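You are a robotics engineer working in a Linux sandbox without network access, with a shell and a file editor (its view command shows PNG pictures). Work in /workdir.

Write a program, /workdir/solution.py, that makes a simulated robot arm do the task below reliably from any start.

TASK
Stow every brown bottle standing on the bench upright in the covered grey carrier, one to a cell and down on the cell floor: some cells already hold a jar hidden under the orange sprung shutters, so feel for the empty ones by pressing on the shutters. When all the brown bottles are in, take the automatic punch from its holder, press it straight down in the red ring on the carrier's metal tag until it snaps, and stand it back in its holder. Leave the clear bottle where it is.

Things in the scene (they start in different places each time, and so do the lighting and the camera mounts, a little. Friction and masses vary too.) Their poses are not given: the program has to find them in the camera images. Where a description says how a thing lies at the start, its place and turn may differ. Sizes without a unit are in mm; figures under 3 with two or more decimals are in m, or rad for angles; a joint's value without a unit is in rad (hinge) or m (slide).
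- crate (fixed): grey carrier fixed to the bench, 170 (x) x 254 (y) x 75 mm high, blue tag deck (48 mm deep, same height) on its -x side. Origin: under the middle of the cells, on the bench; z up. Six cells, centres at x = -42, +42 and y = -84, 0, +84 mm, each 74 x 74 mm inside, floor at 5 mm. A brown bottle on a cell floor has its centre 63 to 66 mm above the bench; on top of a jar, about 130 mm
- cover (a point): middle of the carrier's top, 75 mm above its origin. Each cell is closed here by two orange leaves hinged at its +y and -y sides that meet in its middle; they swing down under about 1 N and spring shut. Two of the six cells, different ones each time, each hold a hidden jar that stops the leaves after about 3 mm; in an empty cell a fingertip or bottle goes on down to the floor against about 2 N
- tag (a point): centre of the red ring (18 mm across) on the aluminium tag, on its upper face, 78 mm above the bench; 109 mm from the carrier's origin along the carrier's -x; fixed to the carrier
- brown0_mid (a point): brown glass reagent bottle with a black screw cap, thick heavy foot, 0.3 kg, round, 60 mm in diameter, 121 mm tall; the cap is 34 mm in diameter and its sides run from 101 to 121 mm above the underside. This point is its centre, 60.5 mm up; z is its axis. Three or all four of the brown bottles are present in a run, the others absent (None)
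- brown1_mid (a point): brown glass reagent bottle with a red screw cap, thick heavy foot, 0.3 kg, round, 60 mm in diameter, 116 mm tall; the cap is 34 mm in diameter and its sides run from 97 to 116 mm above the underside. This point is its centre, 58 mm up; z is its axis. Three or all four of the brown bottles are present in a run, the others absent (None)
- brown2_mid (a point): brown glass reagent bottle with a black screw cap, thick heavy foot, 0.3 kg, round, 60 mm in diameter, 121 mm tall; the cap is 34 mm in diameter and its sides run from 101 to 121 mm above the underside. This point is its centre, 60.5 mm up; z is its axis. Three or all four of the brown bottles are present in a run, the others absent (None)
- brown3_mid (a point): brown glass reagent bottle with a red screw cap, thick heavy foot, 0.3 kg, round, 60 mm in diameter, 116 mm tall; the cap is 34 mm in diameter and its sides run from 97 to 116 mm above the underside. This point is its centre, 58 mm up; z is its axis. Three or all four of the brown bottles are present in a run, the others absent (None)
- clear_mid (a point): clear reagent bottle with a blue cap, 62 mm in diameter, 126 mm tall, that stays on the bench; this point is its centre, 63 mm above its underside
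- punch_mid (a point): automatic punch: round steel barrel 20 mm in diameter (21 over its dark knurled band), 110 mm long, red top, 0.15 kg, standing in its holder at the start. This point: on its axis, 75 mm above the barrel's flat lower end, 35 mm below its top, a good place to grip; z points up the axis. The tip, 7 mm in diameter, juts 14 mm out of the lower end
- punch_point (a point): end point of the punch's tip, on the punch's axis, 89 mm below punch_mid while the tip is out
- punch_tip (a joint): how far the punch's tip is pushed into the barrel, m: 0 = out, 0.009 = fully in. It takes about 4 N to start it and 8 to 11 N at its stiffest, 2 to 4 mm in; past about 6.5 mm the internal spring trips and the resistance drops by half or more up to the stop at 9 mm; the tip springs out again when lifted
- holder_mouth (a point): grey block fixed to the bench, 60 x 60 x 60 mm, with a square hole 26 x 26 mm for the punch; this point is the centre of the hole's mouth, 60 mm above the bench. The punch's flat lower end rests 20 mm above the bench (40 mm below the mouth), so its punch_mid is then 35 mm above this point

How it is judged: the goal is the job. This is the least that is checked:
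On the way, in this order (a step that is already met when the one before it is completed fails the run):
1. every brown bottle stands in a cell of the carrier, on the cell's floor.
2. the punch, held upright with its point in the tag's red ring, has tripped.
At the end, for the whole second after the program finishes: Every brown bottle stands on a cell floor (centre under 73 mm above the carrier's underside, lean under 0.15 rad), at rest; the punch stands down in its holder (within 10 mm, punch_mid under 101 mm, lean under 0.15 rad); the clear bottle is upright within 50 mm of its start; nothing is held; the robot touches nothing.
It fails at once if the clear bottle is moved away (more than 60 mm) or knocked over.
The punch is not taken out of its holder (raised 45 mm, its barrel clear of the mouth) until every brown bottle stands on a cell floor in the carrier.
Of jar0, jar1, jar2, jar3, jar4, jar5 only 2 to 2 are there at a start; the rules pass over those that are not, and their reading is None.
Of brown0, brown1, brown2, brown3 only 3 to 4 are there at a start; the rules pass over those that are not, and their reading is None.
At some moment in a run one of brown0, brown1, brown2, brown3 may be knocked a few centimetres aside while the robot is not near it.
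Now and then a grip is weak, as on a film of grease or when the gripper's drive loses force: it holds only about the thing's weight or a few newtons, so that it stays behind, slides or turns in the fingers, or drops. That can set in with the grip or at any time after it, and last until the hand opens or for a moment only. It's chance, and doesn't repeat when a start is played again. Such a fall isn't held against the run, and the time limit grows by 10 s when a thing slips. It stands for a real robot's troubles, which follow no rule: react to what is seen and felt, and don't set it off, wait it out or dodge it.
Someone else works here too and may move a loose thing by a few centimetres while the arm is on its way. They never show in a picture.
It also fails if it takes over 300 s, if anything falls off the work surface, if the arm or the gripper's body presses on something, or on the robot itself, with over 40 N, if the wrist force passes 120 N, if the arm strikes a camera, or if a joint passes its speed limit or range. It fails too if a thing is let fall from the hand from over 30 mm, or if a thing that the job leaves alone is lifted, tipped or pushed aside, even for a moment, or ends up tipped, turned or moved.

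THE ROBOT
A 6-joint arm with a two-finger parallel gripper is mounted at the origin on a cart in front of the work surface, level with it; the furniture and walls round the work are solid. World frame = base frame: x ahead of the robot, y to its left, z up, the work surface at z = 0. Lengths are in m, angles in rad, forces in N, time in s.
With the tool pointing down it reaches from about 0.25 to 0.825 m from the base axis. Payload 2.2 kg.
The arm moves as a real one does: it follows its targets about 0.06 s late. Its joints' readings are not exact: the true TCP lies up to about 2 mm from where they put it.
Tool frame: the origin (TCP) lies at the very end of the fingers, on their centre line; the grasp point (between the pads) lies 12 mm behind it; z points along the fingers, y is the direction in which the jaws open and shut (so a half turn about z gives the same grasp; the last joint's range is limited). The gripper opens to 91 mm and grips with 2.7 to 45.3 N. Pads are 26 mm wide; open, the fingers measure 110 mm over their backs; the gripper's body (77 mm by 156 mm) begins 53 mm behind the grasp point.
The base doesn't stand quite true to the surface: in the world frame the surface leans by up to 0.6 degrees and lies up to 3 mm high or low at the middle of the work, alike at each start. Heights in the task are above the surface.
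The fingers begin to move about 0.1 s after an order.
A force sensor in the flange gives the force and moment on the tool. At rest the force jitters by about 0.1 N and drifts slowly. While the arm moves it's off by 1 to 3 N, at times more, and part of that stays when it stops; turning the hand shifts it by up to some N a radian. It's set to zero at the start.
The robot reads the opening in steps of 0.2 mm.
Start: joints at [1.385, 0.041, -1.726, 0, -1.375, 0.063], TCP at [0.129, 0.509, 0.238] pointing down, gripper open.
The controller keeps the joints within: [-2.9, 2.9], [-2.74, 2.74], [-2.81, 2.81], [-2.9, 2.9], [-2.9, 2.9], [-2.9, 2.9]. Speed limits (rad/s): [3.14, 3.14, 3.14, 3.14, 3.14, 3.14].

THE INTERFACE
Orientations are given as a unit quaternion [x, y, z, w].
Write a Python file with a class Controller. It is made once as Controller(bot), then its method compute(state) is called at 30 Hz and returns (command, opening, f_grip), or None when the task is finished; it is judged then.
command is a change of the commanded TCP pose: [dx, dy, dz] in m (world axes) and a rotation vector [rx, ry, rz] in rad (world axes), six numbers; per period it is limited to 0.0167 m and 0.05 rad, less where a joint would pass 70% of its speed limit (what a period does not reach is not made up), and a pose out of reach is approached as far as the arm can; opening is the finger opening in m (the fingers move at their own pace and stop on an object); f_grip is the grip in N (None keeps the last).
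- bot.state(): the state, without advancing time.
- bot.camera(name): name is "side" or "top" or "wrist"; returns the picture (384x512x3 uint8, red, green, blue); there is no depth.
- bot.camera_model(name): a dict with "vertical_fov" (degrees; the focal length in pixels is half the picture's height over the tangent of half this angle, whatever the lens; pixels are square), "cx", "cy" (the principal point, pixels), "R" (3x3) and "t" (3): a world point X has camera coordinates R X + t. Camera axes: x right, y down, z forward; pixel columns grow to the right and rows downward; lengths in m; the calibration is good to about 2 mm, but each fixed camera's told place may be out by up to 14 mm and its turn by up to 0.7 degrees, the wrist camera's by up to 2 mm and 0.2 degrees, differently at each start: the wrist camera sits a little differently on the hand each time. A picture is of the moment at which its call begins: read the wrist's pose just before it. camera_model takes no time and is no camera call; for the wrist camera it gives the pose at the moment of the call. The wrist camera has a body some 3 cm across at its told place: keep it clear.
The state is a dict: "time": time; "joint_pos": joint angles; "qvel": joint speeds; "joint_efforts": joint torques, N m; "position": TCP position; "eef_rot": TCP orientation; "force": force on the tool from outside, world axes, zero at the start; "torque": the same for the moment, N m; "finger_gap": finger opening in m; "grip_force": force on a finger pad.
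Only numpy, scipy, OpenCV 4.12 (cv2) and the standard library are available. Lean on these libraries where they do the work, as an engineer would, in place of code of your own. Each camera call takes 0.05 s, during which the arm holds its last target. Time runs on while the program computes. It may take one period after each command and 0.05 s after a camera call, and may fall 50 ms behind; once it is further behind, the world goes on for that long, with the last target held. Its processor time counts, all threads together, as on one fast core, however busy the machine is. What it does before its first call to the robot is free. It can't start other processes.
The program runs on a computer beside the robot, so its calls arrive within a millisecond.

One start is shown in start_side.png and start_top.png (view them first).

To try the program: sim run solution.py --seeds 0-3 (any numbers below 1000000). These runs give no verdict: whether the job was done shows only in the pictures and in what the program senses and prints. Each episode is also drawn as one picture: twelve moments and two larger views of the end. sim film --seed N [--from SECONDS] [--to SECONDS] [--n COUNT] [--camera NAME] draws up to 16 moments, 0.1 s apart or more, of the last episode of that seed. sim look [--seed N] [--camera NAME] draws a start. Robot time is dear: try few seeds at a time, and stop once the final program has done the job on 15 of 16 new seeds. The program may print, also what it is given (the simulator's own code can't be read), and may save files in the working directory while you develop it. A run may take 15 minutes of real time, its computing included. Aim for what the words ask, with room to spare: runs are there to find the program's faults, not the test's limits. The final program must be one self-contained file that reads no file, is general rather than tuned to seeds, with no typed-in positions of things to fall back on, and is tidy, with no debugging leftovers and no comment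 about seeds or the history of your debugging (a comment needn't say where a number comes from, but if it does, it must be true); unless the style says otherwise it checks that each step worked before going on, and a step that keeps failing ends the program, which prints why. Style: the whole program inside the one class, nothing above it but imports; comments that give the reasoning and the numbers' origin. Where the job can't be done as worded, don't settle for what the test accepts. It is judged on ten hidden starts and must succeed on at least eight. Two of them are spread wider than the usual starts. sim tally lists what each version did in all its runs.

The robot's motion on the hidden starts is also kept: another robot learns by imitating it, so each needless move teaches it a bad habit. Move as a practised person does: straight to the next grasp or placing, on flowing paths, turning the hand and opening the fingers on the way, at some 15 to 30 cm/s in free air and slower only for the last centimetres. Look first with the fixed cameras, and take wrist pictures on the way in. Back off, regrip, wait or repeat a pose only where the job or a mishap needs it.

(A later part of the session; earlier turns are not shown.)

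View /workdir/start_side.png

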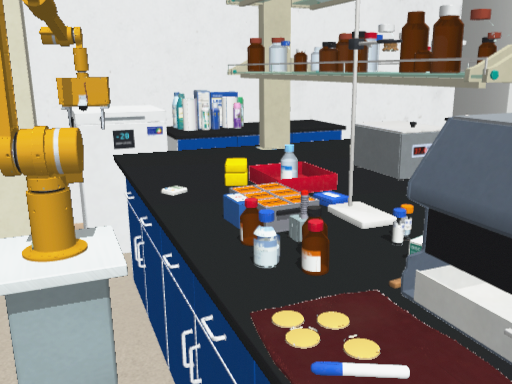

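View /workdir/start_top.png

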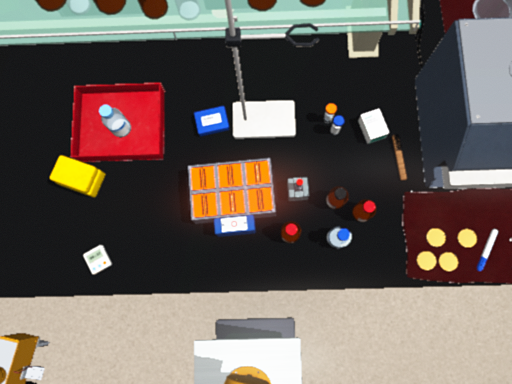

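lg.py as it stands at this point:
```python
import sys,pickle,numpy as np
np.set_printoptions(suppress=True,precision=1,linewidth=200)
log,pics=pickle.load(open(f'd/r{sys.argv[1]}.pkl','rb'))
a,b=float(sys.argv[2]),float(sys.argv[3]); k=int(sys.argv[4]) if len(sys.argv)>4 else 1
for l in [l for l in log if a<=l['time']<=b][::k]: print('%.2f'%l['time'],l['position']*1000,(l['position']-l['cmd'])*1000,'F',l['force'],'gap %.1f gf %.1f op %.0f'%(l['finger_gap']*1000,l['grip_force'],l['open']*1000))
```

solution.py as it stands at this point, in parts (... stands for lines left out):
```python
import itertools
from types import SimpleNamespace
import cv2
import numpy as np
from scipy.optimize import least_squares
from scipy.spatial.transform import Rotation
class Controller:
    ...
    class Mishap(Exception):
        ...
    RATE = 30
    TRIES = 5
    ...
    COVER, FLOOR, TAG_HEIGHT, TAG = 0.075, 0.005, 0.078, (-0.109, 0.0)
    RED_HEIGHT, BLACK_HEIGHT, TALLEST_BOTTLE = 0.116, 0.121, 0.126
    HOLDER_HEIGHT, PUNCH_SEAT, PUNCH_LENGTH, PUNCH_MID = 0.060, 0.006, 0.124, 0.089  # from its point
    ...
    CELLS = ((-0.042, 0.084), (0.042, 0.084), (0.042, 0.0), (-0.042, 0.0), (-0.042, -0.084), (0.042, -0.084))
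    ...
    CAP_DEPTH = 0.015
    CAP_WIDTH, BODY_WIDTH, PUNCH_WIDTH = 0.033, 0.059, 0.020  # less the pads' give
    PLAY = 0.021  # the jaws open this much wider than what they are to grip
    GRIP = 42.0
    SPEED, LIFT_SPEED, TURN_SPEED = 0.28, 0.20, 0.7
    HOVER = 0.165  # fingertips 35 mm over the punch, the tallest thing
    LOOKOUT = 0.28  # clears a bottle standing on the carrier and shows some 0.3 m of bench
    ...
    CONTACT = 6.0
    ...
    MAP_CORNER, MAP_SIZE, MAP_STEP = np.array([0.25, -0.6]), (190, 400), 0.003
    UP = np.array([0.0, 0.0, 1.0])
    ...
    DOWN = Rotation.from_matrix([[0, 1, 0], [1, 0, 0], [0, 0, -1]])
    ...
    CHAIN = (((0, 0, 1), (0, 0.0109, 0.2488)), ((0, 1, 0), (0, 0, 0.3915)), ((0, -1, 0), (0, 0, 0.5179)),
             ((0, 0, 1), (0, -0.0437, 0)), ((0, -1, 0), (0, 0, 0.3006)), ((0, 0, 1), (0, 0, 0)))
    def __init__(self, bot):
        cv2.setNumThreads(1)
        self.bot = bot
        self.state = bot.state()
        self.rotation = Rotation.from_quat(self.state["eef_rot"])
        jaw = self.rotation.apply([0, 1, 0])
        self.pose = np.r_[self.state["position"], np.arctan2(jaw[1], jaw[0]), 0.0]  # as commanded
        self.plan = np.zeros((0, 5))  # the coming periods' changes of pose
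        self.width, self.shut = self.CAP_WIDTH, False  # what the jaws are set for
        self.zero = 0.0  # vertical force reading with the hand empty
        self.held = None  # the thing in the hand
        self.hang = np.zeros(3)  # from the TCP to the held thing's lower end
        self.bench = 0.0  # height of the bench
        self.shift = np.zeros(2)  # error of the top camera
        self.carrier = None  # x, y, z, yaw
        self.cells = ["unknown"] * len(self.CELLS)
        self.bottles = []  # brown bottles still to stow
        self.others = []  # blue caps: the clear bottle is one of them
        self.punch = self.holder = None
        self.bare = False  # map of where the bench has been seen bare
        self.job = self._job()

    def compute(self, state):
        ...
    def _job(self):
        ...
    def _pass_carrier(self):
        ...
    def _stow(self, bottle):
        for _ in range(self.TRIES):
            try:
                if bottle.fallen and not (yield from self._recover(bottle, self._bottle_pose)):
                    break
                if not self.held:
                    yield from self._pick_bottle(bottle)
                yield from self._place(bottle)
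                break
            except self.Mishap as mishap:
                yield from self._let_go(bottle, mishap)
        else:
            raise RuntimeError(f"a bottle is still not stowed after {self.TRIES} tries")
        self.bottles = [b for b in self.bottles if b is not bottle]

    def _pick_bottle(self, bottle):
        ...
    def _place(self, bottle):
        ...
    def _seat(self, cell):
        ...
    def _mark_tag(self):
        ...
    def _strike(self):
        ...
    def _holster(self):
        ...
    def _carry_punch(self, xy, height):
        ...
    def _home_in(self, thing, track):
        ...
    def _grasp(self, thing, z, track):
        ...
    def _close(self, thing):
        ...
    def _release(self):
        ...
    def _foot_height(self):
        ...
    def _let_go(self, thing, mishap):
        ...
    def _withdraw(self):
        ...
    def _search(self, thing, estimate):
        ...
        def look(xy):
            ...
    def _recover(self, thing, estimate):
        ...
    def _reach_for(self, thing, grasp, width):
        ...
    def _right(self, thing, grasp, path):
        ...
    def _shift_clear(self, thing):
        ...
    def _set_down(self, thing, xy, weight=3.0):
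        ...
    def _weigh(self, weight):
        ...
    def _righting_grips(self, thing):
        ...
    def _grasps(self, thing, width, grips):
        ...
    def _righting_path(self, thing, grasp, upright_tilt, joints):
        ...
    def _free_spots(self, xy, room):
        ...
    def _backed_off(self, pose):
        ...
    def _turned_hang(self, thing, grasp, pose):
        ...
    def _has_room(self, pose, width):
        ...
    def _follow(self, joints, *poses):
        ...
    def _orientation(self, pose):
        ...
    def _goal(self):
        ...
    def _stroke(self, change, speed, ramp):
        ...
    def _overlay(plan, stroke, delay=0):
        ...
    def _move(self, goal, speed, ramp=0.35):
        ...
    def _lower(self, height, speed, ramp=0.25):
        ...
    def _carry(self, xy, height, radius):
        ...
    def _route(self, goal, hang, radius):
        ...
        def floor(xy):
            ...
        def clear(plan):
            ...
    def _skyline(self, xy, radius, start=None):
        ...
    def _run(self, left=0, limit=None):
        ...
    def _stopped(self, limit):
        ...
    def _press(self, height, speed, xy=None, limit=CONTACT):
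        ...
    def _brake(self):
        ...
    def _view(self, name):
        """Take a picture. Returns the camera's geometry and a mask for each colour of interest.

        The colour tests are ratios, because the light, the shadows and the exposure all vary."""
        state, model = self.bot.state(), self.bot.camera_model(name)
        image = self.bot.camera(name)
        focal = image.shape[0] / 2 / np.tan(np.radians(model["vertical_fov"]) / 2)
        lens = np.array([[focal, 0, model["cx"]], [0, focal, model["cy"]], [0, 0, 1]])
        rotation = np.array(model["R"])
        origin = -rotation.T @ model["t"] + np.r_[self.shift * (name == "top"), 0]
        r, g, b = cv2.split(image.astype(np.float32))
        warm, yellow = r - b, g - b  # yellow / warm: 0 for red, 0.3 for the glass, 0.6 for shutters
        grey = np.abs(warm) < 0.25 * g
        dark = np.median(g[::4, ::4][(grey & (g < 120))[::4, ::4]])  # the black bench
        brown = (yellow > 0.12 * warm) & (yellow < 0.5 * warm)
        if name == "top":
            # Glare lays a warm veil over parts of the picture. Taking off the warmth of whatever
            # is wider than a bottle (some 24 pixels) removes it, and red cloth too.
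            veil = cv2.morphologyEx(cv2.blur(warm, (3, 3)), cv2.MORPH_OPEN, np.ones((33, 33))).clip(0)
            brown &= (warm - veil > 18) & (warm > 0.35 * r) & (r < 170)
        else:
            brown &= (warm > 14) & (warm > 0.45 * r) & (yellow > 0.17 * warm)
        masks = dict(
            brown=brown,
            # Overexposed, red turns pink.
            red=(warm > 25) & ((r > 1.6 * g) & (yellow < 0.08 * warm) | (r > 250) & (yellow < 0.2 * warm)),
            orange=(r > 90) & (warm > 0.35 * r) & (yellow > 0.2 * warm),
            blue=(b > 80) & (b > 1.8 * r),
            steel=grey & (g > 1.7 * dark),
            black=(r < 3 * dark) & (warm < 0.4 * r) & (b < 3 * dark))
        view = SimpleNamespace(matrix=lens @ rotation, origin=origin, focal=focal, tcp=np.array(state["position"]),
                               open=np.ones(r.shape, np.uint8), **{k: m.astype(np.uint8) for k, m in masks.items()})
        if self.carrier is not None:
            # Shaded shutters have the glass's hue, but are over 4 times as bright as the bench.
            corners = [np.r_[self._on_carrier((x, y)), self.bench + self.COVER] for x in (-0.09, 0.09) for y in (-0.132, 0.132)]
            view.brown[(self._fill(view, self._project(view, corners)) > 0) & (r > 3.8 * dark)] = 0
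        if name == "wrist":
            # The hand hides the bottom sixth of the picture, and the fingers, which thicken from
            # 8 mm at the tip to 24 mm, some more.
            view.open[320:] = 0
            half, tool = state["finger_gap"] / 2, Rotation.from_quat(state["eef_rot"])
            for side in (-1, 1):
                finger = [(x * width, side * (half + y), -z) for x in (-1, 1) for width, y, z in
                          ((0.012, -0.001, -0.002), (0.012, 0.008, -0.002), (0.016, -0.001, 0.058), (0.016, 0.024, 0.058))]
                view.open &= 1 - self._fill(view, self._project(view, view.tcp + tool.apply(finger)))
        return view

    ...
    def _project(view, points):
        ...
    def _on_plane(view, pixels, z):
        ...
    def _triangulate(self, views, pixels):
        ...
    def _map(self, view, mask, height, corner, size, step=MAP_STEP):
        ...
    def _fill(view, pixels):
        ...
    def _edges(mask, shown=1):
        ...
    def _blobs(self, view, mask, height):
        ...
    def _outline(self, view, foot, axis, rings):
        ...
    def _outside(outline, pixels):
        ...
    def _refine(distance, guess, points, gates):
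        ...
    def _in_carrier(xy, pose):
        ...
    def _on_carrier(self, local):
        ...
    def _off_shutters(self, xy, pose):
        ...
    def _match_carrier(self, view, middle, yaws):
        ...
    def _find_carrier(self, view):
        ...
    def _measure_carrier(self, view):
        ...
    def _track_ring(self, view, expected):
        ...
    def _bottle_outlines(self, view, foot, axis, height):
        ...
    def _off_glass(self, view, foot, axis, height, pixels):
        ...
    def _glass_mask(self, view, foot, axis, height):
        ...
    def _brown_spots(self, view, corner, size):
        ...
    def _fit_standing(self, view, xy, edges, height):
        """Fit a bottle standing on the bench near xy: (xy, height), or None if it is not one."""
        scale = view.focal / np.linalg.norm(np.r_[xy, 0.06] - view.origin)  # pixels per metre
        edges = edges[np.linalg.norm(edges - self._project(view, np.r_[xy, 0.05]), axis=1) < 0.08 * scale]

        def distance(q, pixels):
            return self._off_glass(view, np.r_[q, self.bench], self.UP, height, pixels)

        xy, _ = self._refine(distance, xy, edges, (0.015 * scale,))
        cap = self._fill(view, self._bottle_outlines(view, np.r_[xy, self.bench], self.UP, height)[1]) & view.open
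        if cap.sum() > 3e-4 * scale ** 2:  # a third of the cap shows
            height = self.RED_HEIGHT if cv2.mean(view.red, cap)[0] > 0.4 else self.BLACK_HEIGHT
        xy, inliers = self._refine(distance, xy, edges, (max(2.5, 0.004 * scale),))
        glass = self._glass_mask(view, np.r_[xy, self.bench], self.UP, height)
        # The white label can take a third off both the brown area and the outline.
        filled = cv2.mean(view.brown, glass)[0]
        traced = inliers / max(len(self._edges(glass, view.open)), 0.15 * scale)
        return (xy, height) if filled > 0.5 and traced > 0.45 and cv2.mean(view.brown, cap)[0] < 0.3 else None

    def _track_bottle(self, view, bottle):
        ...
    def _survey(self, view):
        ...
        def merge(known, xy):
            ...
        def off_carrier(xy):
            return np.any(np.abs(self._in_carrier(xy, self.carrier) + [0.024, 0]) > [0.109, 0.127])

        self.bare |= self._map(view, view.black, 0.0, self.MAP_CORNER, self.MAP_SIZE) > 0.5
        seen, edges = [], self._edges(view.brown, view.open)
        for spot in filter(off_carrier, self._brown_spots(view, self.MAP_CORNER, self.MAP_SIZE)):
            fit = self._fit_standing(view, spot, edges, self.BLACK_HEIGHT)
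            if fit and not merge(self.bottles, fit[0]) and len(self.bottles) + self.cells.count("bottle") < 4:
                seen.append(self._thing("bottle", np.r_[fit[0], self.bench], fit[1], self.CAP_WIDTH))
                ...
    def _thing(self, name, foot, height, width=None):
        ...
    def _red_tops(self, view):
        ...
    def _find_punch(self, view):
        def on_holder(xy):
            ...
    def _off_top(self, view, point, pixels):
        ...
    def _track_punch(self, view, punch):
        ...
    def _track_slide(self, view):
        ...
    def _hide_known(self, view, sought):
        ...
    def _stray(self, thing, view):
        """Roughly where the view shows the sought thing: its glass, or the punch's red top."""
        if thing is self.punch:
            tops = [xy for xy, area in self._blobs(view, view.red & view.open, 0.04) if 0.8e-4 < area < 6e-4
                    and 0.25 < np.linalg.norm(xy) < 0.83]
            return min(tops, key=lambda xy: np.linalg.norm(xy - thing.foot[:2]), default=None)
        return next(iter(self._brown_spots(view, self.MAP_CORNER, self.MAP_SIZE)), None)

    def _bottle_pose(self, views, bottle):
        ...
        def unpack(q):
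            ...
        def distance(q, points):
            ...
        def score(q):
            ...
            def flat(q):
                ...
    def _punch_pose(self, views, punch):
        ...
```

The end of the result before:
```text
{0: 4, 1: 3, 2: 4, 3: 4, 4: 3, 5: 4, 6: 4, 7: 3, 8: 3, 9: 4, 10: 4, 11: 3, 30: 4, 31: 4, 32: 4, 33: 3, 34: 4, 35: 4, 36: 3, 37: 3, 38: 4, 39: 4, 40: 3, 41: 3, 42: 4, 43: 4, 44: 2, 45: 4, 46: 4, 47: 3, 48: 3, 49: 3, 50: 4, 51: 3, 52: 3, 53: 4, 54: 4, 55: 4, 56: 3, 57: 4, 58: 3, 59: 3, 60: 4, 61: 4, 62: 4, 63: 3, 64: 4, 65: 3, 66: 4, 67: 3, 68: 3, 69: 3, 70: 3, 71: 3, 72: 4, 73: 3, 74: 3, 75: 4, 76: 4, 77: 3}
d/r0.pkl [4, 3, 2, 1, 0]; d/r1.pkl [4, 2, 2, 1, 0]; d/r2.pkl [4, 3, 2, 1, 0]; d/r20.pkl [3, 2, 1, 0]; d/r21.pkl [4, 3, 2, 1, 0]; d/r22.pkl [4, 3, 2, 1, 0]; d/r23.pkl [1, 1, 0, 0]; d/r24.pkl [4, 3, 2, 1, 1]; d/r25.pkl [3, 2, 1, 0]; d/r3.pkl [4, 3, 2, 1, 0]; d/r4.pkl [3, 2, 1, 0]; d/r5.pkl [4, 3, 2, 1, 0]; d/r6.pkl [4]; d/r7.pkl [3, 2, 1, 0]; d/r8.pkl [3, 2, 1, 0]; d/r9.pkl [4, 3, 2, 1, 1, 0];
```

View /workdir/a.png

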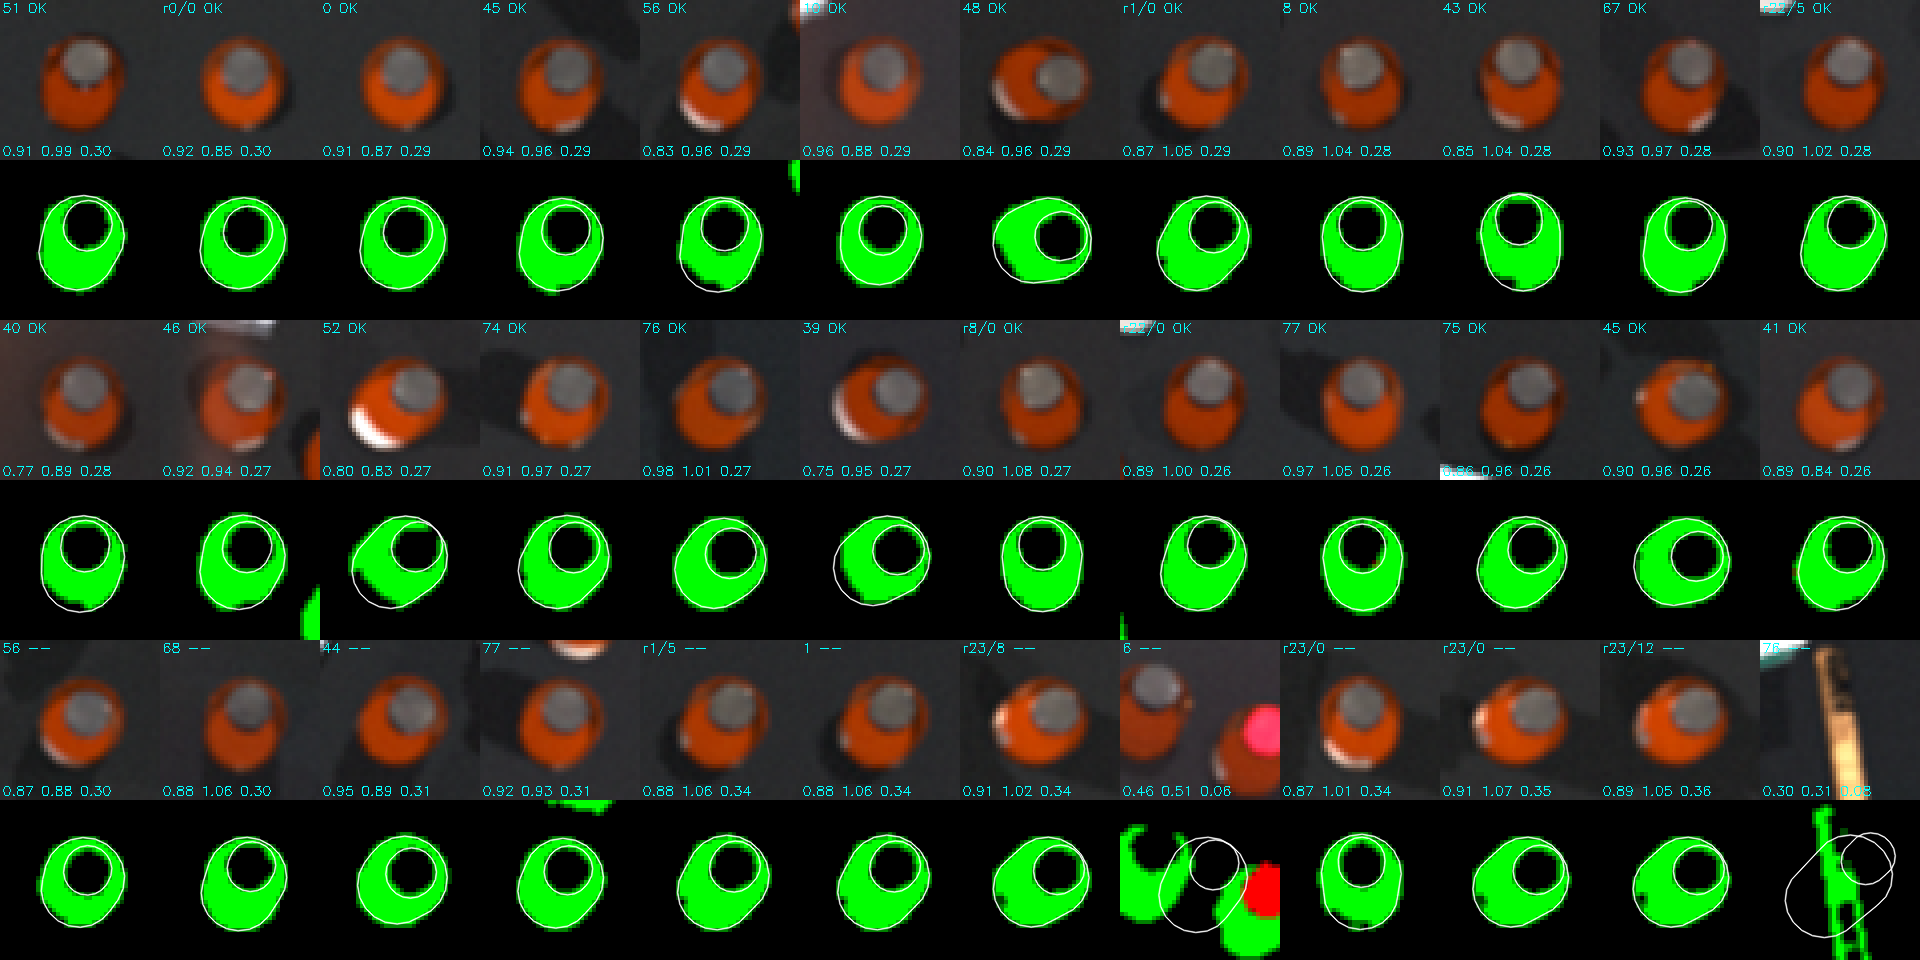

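```bash
cd /workdir && python3 - <<'E'
s=open('solution.py').read()
old="        cap = self._fill(view, self._bottle_outlines(view, np.r_[xy, self.bench], self.UP, height)[1]) & view.open\n        if cap.sum() > 3e-4 * scale ** 2:  # a third of the cap shows\n"
new="        cap = self._fill(view, self._bottle_outlines(view, np.r_[xy, self.bench], self.UP, height)[1])\n        cap = cv2.erode(cap, np.ones((3, 3))) & view.open  # without its blurred rim\n        if cap.sum() > 3e-4 * scale ** 2:  # a third of the cap shows\n"
assert old in s
open('solution.py','w').write(s.replace(old,new))
E
python3 t7.py
```

View /workdir/a.png

```text
{0: 4, 1: 4, 2: 4, 3: 4, 4: 3, 5: 4, 6: 4, 7: 3, 8: 3, 9: 4, 10: 4, 11: 3, 30: 4, 31: 4, 32: 4, 33: 3, 34: 4, 35: 4, 36: 3, 37: 3, 38: 4, 39: 4, 40: 3, 41: 3, 42: 4, 43: 4, 44: 3, 45: 4, 46: 4, 47: 3, 48: 3, 49: 3, 50: 4, 51: 3, 52: 3, 53: 4, 54: 4, 55: 4, 56: 4, 57: 4, 58: 3, 59: 3, 60: 4, 61: 4, 62: 4, 63: 3, 64: 4, 65: 3, 66: 4, 67: 3, 68: 4, 69: 3, 70: 3, 71: 3, 72: 4, 73: 3, 74: 3, 75: 4, 76: 4, 77: 4}
d/r0.pkl [4, 3, 2, 1, 0]; d/r1.pkl [4, 3, 2, 1, 0]; d/r2.pkl [4, 3, 2, 1, 0]; d/r20.pkl [3, 2, 1, 0]; d/r21.pkl [4, 3, 2, 1, 0]; d/r22.pkl [4, 3, 2, 1, 0]; d/r23.pkl [3, 2, 1, 0]; d/r24.pkl [4, 3, 2, 1, 1]; d/r25.pkl [3, 2, 1, 0]; d/r3.pkl [4, 3, 2, 1, 0]; d/r4.pkl [3, 2, 1, 0]; d/r5.pkl [4, 3, 2, 1, 0]; d/r6.pkl [4]; d/r7.pkl [3, 2, 1, 0]; d/r8.pkl [3, 2, 1, 0]; d/r9.pkl [4, 3, 2, 1, 1, 0];
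```

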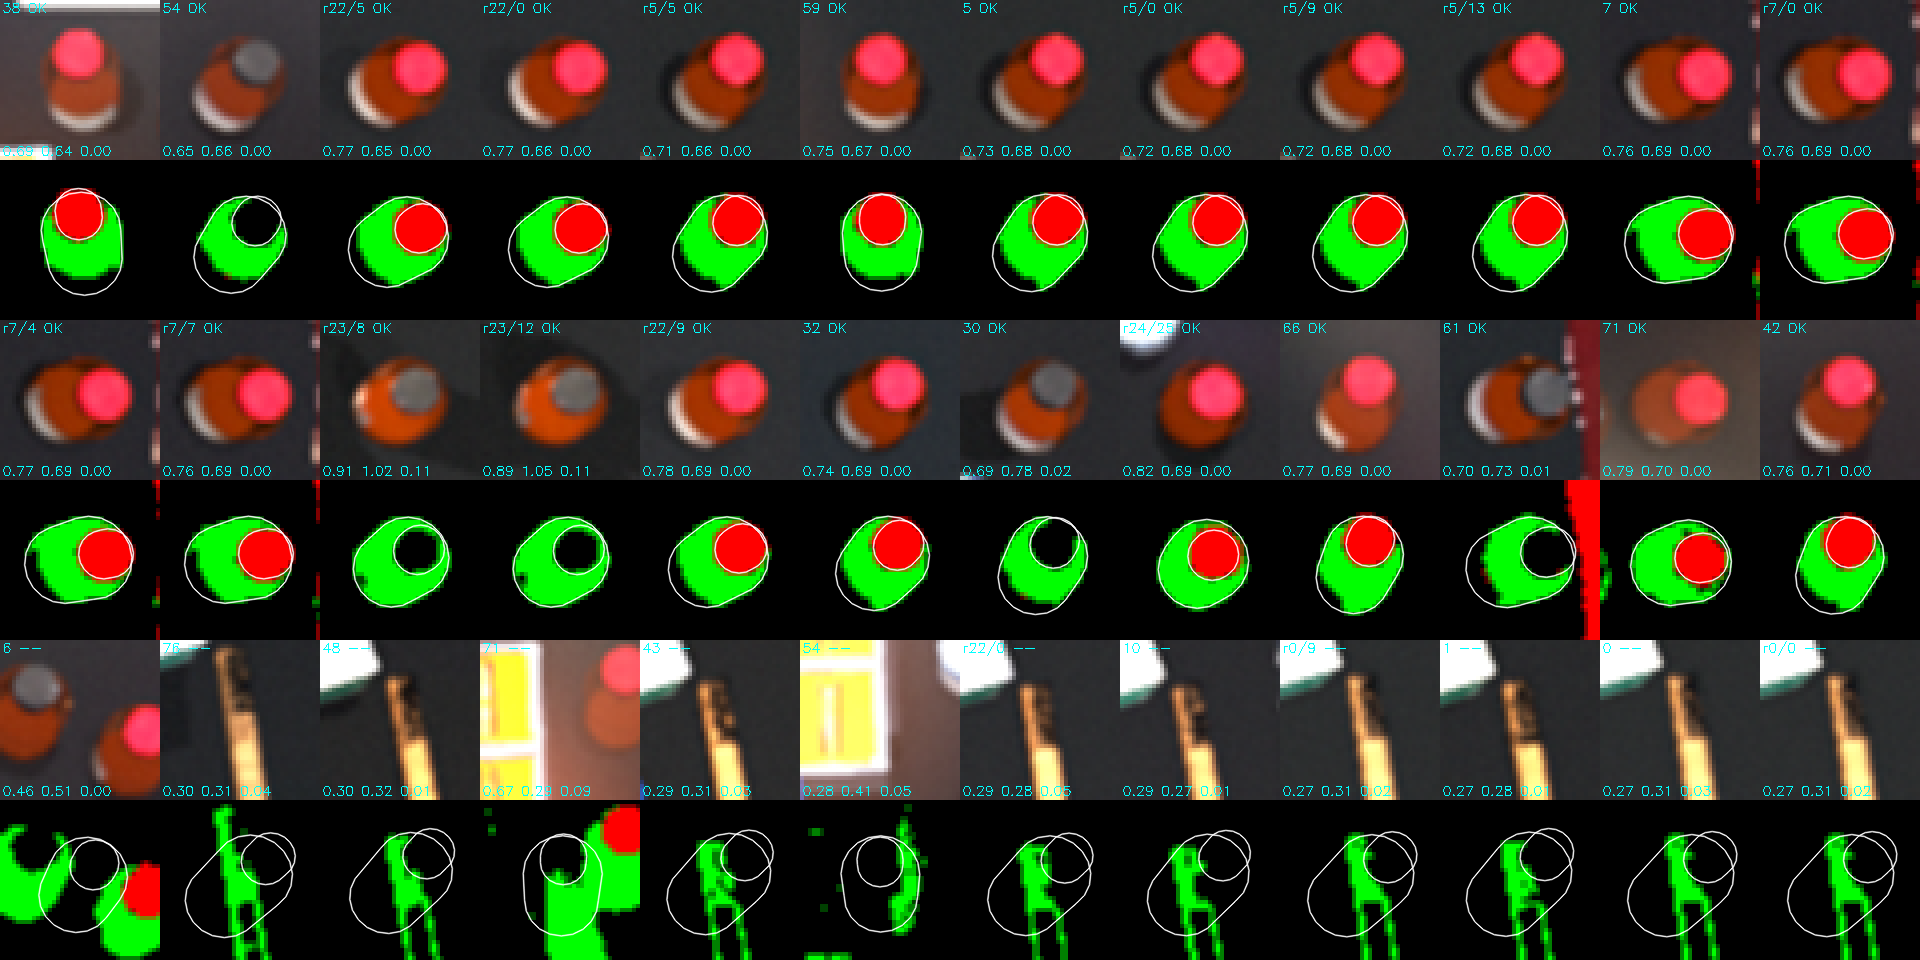

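```bash
cd /workdir && python3 - <<'E'
s=open('solution.py').read()
def rep(a,b):
    global s
    assert s.count(a)==1,a
    s=s.replace(a,b)
rep('''            # is wider than a bottle (some 24 pixels) removes it, and red cloth too.
            veil = cv2.morphologyEx(cv2.blur(warm, (3, 3)), cv2.MORPH_OPEN, np.ones((33, 33))).clip(0)
''','''            # is wider than a bottle (some 24 pixels) removes it, and red cloth too. Bright things
            # count as warm here, so that their halo goes with them.
            bright = cv2.morphologyEx(np.float32(r > 170), cv2.MORPH_CLOSE, np.ones((9, 9)))
            veil = cv2.morphologyEx(cv2.blur(warm, (3, 3)) + 255 * bright, cv2.MORPH_OPEN, np.ones((33, 33))).clip(0)
''')
rep('''            if fit and not merge(self.bottles, fit[0]) and len(self.bottles) + self.cells.count("bottle") < 4:
''','''            if not fit or any(np.linalg.norm(thing.foot[:2] - fit[0]) < 0.05 for thing in seen + self.others):
                continue
            if not merge(self.bottles, fit[0]) and len(self.bottles) + self.cells.count("bottle") < 4:
''')
rep('''(yield from self._recover(bottle, self._bottle_pose)):
                    break
''','''(yield from self._recover(bottle, self._bottle_pose)):
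                    self.others.append(bottle)
                    break
''')
rep('''        return next(iter(self._brown_spots(view, self.MAP_CORNER, self.MAP_SIZE)), None)
''','''        # Only a dropped bottle can have gone far.
        return next((xy for xy in self._brown_spots(view, self.MAP_CORNER, self.MAP_SIZE)
                     if thing.touched or np.linalg.norm(xy - thing.foot[:2]) < 0.15), None)
''')
rep("self.others = []  # blue caps: the clear bottle is one of them","self.others = []  # to keep away from: blue caps, one of them the clear bottle's")
open('solution.py','w').write(s)
E
python3 t7.py; grep -A32 "seed 21:" o.txt; python3 lg.py 21 19.3 24 2
```

View /workdir/a.png

```text
{0: 4, 1: 4, 2: 4, 3: 4, 4: 3, 5: 4, 6: 4, 7: 3, 8: 3, 9: 4, 10: 4, 11: 3, 30: 4, 31: 4, 32: 4, 33: 3, 34: 4, 35: 4, 36: 3, 37: 3, 38: 4, 39: 4, 40: 3, 41: 3, 42: 4, 43: 4, 44: 3, 45: 4, 46: 4, 47: 3, 48: 3, 49: 3, 50: 4, 51: 3, 52: 3, 53: 4, 54: 4, 55: 4, 56: 4, 57: 4, 58: 3, 59: 3, 60: 4, 61: 4, 62: 4, 63: 3, 64: 4, 65: 3, 66: 4, 67: 3, 68: 4, 69: 3, 70: 3, 71: 4, 72: 4, 73: 3, 74: 3, 75: 4, 76: 4, 77: 4}
d/r0.pkl [4, 3, 2, 1, 0]; d/r1.pkl [4, 3, 2, 1, 0]; d/r2.pkl [4, 3, 2, 1, 0]; d/r20.pkl [3, 2, 1, 0]; d/r21.pkl [4, 3, 2, 1, 0]; d/r22.pkl [4, 3, 2, 1, 0]; d/r23.pkl [3, 2, 1, 0]; d/r24.pkl [4, 3, 2, 1, 1]; d/r25.pkl [3, 2, 1, 0]; d/r3.pkl [4, 3, 2, 1, 0]; d/r4.pkl [3, 2, 1, 0]; d/r5.pkl [4, 3, 2, 1, 0]; d/r6.pkl [4]; d/r7.pkl [3, 2, 1, 0]; d/r8.pkl [3, 2, 1, 0]; d/r9.pkl [4, 3, 2, 1, 1, 0]; seed 21: ran (52.33 s, 0.27 s of it while the program computed)
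  peaks (forces smoothed over 0.04 s; joint_speed as a share of its limit): {'wrist_N': 23.93, 'joint_speed': 0.26}; upsets: ['brown0 knocked at 44.6 s']
  printed:
    3.2   track 3  [0.8 4.1]
    7.8   stop at 4.7 (to -7.0) [   1.3    0.  -100.9] err 
    9.8   track 6  [2.2 6.3]
    10.1   track 7  [1.6 5.2]
    14.7   stop at 4.2 (to -7.0) [   1.9    0.2 -105.9] err 
    16.6   track 10  [-0.2  6.3]
    16.9   track 11  [0.2 6. ]
    20.3   stop at 72.3 (to 67.0) [   0.4   -0.2 -100.8] err [-0.  -0.3]
    21.5   stop at 75.2 (to 67.0) [   0.4   -0.2 -100.8] err [-0.1  0.3]
    22.7   stop at 75.4 (to 67.0) [   0.4   -0.2 -100.8] err [-0.1  0.1]
    24.9   stop at 2.8 (to -12.0) [   0.4   -0.2 -100.8] err 
    26.2 s, bottle: more cells felt blocked than there are jars
    26.7   track 13  [ 3.  -6.4]
    26.9   track 14  [ 2.8 -6.2]
    31.2   stop at 4.7 (to -7.0) [   0.5   -0.6 -100.8] err 
    33.5   track 17  [2.3 8.3]
    33.8   track 18  [2.9 8.3]
    37.6   stop at 71.7 (to 67.0) [   0.    -0.3 -106. ] err [ 0.3 -0.2]
    38.9   stop at 71.8 (to 67.0) [   0.    -0.3 -106. ] err [-0.2  0.5]
    41.3   stop at 4.0 (to -7.0) [   0.    -0.3 -106. ] err 
    42.4   punch 21 [2.7 5.8]
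    42.6   punch 22 [3.  5.9]
    43.9   punch 23 [ 0.9 -0.3]
    45.3   ring [0.7 0.8] hang [  1.4  -0.7 -76.6]
    47.0   stop at 67.7 (to 63.0) [  1.4  -0.7 -76.6] err [ 1.1 -0.6]
    50.0   stop at 5.9 (to 2.0) [  1.4  -0.7 -76.6] err 
    Done: 4 bottles stowed, tag marked, punch back in its holder
    id 91939 ['bottle', 'bottle', 'bottle', 'jar', 'jar', 'bottle']
seed 22: ran (42.37 s, 0.2 s of it while the program computed)
  peaks (forces smoothed over 0.04 s; joint_speed as a share of its limit): {'wrist_N': 19.62, 'joint_speed': 0.28}
19.31 [649.6  64.4 202. ] [  2.1 -12.1   3.6] F [-0.2 -0.7 -2.1] gap 31.8 gf 42.0 op 0
19.38 [647.6  82.5 202. ] [  1.4 -12.2   3.6] F [ 0.6 -0.3 -2.2] gap 31.8 gf 42.0 op 0
19.44 [645.1 100.5 201.9] [  0.2 -12.4   3.6] F [ 1.3 -0.8 -2.8] gap 31.8 gf 42.0 op 0
19.51 [642.6 118.5 201.1] [ -0.9 -12.6   2.9] F [ 0.8  1.4 -3.2] gap 31.8 gf 42.0 op 0
19.57 [641.1 136.4 200.7] [ -1.1 -11.5   3.6] F [ 0.3  0.7 -2.9] gap 31.8 gf 42.0 op 0
19.64 [639.7 152.7 199.4] [-1.6 -8.3  5.6] F [ 0.5  0.8 -1.1] gap 31.8 gf 42.0 op 0
19.71 [638.1 164.9 196.1] [-2.6 -3.9  6.2] F [ 0.3  1.5 -1.1] gap 31.8 gf 42.0 op 0
19.77 [638.4 171.7 191.5] [-2.1  0.   5.4] F [ 0.5  1.2 -2.1] gap 31.8 gf 42.0 op 0
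19.84 [639.7 173.8 188.1] [-0.9  1.8  4.8] F [ 1.1  0.7 -3.1] gap 31.8 gf 42.0 op 0
19.91 [641.  174.2 186.1] [0.3 2.5 5.1] F [ 0.5  0.2 -3. ] gap 31.8 gf 42.0 op 0
19.98 [642.2 174.6 184.8] [1.7 3.3 6.2] F [ 0.9  0.3 -2.3] gap 31.8 gf 42.0 op 0
20.04 [642.6 174.4 182.9] [2.5 3.6 6.6] F [ 0.8 -0.  -2.2] gap 31.8 gf 42.0 op 0
20.11 [641.7 173.4 179.8] [2.  3.  5.7] F [ 0.1  0.8 -3. ] gap 31.8 gf 42.0 op 0
20.18 [640.7 172.3 176.3] [1.2 2.1 4.6] F [ 0.4  0.4 -1.7] gap 31.8 gf 42.0 op 0
20.24 [640.2 171.7 173.3] [0.8 1.5 3.9] F [ 0.1 -0.1 -1.6] gap 31.8 gf 42.0 op 0
20.31 [640.6 171.8 172.3] [0.9 1.3 3.3] F [-1.5  2.8  6.3] gap 31.8 gf 42.0 op 0
20.38 [640.6 171.8 172.1] [ 0.5  0.5 -0.1] F [-1.   2.3  4.5] gap 31.8 gf 42.0 op 0
20.44 [640.5 171.7 172.1] [ 0.3  0.4 -3.1] F [0.7 2.2 3.9] gap 31.8 gf 42.0 op 0
20.51 [639.2 171.3 172.8] [-0.9 -0.1 -8.4] F [ 1.6  1.3 -1.7] gap 31.8 gf 42.0 op 0
20.57 [636.7 170.5 175.6] [ -2.   -1.1 -12.9] F [ 0.7 -0.1 -5.3] gap 31.8 gf 42.0 op 0
20.64 [635.4 170.  182.3] [  1.9  -2.6 -12.1] F [ 1.5 -0.2 -4.1] gap 31.8 gf 42.0 op 0
20.71 [633.4 171.1 192.8] [10.4 -3.7 -4.7] F [ 2.8 -1.1 -1.8] gap 31.8 gf 42.0 op 0
20.77 [623.9 173.5 200.2] [16.2 -4.2  1.8] F [ 3.3  0.2 -1.4] gap 31.8 gf 42.0 op 0
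20.84 [607.  176.5 201.7] [16.6 -4.7  3.7] F [ 1.3  0.  -1.9] gap 31.8 gf 42.0 op 0
20.91 [588.9 180.  200.6] [13.9 -4.2  5. ] F [-0.   0.3 -1.7] gap 31.8 gf 42.0 op 0
20.98 [573.6 183.2 198.3] [ 9.1 -3.2  6.4] F [ 0.1  0.5 -3. ] gap 31.8 gf 42.0 op 0
21.04 [563.8 185.3 194.7] [ 4.5 -2.1  6.8] F [-0.7  1.3 -2.7] gap 31.8 gf 42.0 op 0
21.11 [559.8 186.3 190.6] [ 1.8 -1.3  6.1] F [ 0.2  0.4 -2. ] gap 31.8 gf 42.0 op 0
21.18 [559.1 186.8 187.3] [ 1.5 -1.1  5.1] F [ 0.5 -0.2 -3. ] gap 31.8 gf 42.0 op 0
21.24 [559.2 187.2 185.6] [ 1.9 -0.8  5.8] F [ 1.2  0.1 -2. ] gap 31.8 gf 42.0 op 0
21.31 [559.2 187.7 183.8] [ 2.1 -0.4  6.3] F [ 0.4  0.  -2.2] gap 31.8 gf 42.0 op 0
21.38 [558.6 188.  180.9] [ 1.8 -0.2  5.7] F [-0.3  0.2 -2.3] gap 31.8 gf 42.0 op 0
21.44 [557.9 188.1 177.6] [ 1.2 -0.   4.8] F [-0.4  0.8 -2.5] gap 31.8 gf 42.0 op 0
21.51 [557.8 188.  175.6] [1. 0. 5.] F [-1.5 -2.8 13.5] gap 31.8 gf 42.0 op 0
21.57 [557.9 188.1 175.5] [0.6 0.1 2. ] F [-2.2 -2.6 15. ] gap 31.8 gf 42.0 op 0
21.64 [557.9 188.1 175.5] [ 0.5  0.1 -0.8] F [-2.3 -2.  14.9] gap 31.8 gf 42.0 op 0
21.71 [557.5 188.  175.7] [ 0.   0.  -5.5] F [ 1.3 -0.3  3.5] gap 31.8 gf 42.0 op 0
21.77 [555.4 187.2 176.7] [ -2.   -0.3 -11.3] F [ 0.1  1.1 -4.1] gap 31.8 gf 42.0 op 0
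21.84 [553.7 186.6 181.8] [ -3.2   1.7 -12.2] F [ 0.3  0.1 -3.9] gap 31.8 gf 42.0 op 0
21.91 [554.1 185.2 189.5] [-1.5  7.4 -7.9] F [ 0.8  2.7 -2.4] gap 31.8 gf 42.0 op 0
21.98 [555.3 178.9 197. ] [ 1.9 13.  -1.3] F [-0.   1.8 -2.7] gap 31.8 gf 42.0 op 0
22.04 [555.7 166.6 202.1] [ 5.  16.   3.8] F [ 1.5  2.1 -1.9] gap 31.8 gf 42.0 op 0
22.11 [552.5 150.  202.9] [ 4.8 15.5  5. ] F [ 0.1  0.1 -1.3] gap 31.8 gf 42.0 op 0
22.18 [548.4 133.  202. ] [ 3.2 12.4  6.3] F [-0.9 -1.2 -2.2] gap 31.8 gf 42.0 op 0
22.24 [545.8 119.3 199.4] [2.3 8.1 7.5] F [-0.8 -0.5 -2.6] gap 31.8 gf 42.0 op 0
22.31 [544.4 110.3 195.1] [1.8 3.8 7.1] F [-0.  -0.4 -3.2] gap 31.8 gf 42.0 op 0
22.38 [543.3 106.2 190.1] [0.9 1.  5.6] F [-0.1 -0.5 -3.7] gap 31.8 gf 42.0 op 0
22.44 [542.8 105.4 187.2] [0.6 0.4 5. ] F [ 0.6  0.  -3.1] gap 31.8 gf 42.0 op 0
22.51 [542.9 105.5 185.5] [0.8 0.5 5.7] F [ 0.5 -0.  -2.4] gap 31.8 gf 42.0 op 0
22.57 [543.1 105.5 183.3] [1.1 0.6 5.8] F [ 0.6  0.5 -2.3] gap 31.8 gf 42.0 op 0
22.64 [542.8 105.4 180.3] [0.9 0.6 5.1] F [ 0.1  0.5 -2.3] gap 31.8 gf 42.0 op 0
22.71 [542.4 105.3 177.1] [0.6 0.6 4.3] F [ 1.   0.4 -2.5] gap 31.8 gf 42.0 op 0
22.77 [542.5 105.2 175.6] [0.7 0.4 3.1] F [-0.9 -1.5 15.3] gap 31.8 gf 42.0 op 0
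22.84 [542.5 105.1 175.6] [0.4 0.  0.1] F [-1.4 -1.6 13.9] gap 31.8 gf 42.0 op 0
22.91 [542.4 105.  175.6] [ 0.3 -0.  -3.2] F [-0.4 -1.6 12.5] gap 31.8 gf 42.0 op 0
22.98 [541.4 104.9 176. ] [-0.6 -0.1 -8.7] F [ 0.7  1.1 -2.9] gap 31.8 gf 42.0 op 0
23.04 [538.4 104.2 179. ] [ -2.3  -0.5 -12.4] F [-0.3  0.2 -4.4] gap 31.8 gf 42.0 op 0
23.11 [537.  103.8 186. ] [  1.3   0.4 -10.1] F [ 1.2  0.1 -1.6] gap 31.8 gf 42.0 op 0
23.18 [535.1 103.3 195.4] [ 9.6  2.6 -2.7] F [ 1.3  0.3 -0.4] gap 31.8 gf 42.0 op 0
23.24 [527.  101.2 201.2] [16.5  4.5  2.9] F [ 1.5  2.6 -2. ] gap 31.8 gf 42.0 op 0
23.31 [511.   97.1 202. ] [17.8  5.   3.6] F [ 0.7  0.8 -2.1] gap 31.8 gf 42.0 op 0
23.38 [492.4  92.4 201.4] [16.9  4.9  3. ] F [ 0.7  0.5 -3.2] gap 31.8 gf 42.0 op 0
23.44 [474.3  87.7 201.2] [16.5  5.   3.4] F [ 1.5  1.5 -2.4] gap 31.8 gf 42.0 op 0
23.51 [456.9  83.3 200.6] [15.7  4.9  6.1] F [ 0.5  1.1 -1. ] gap 31.8 gf 42.0 op 0
23.57 [440.1  79.  197.2] [11.6  3.9 10.5] F [0.7 1.  0.3] gap 31.8 gf 42.0 op 0
23.64 [427.5  75.8 189. ] [ 6.6  2.7 13.9] F [-2.   0.2 -2.2] gap 31.8 gf 42.0 op 0
23.71 [421.2  74.2 176.8] [ 3.2  1.9 14.9] F [-1.   0.  -1.9] gap 31.8 gf 42.0 op 0
23.77 [419.1  73.6 164.2] [ 1.5  1.4 15.6] F [ 0.3  0.7 -3.1] gap 31.8 gf 42.0 op 0
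23.84 [419.4  73.7 151.9] [ 1.8  1.5 14.9] F [-0.2  0.8 -3. ] gap 31.8 gf 42.0 op 0
23.91 [419.5  73.7 140.7] [ 1.9  1.5 11.5] F [ 0.9  0.2 -3.1] gap 31.8 gf 42.0 op 0
23.98 [419.1  73.6 132.8] [1.5 1.4 6.9] F [ 0.1  0.2 -3.3] gap 31.8 gf 42.0 op 0
```

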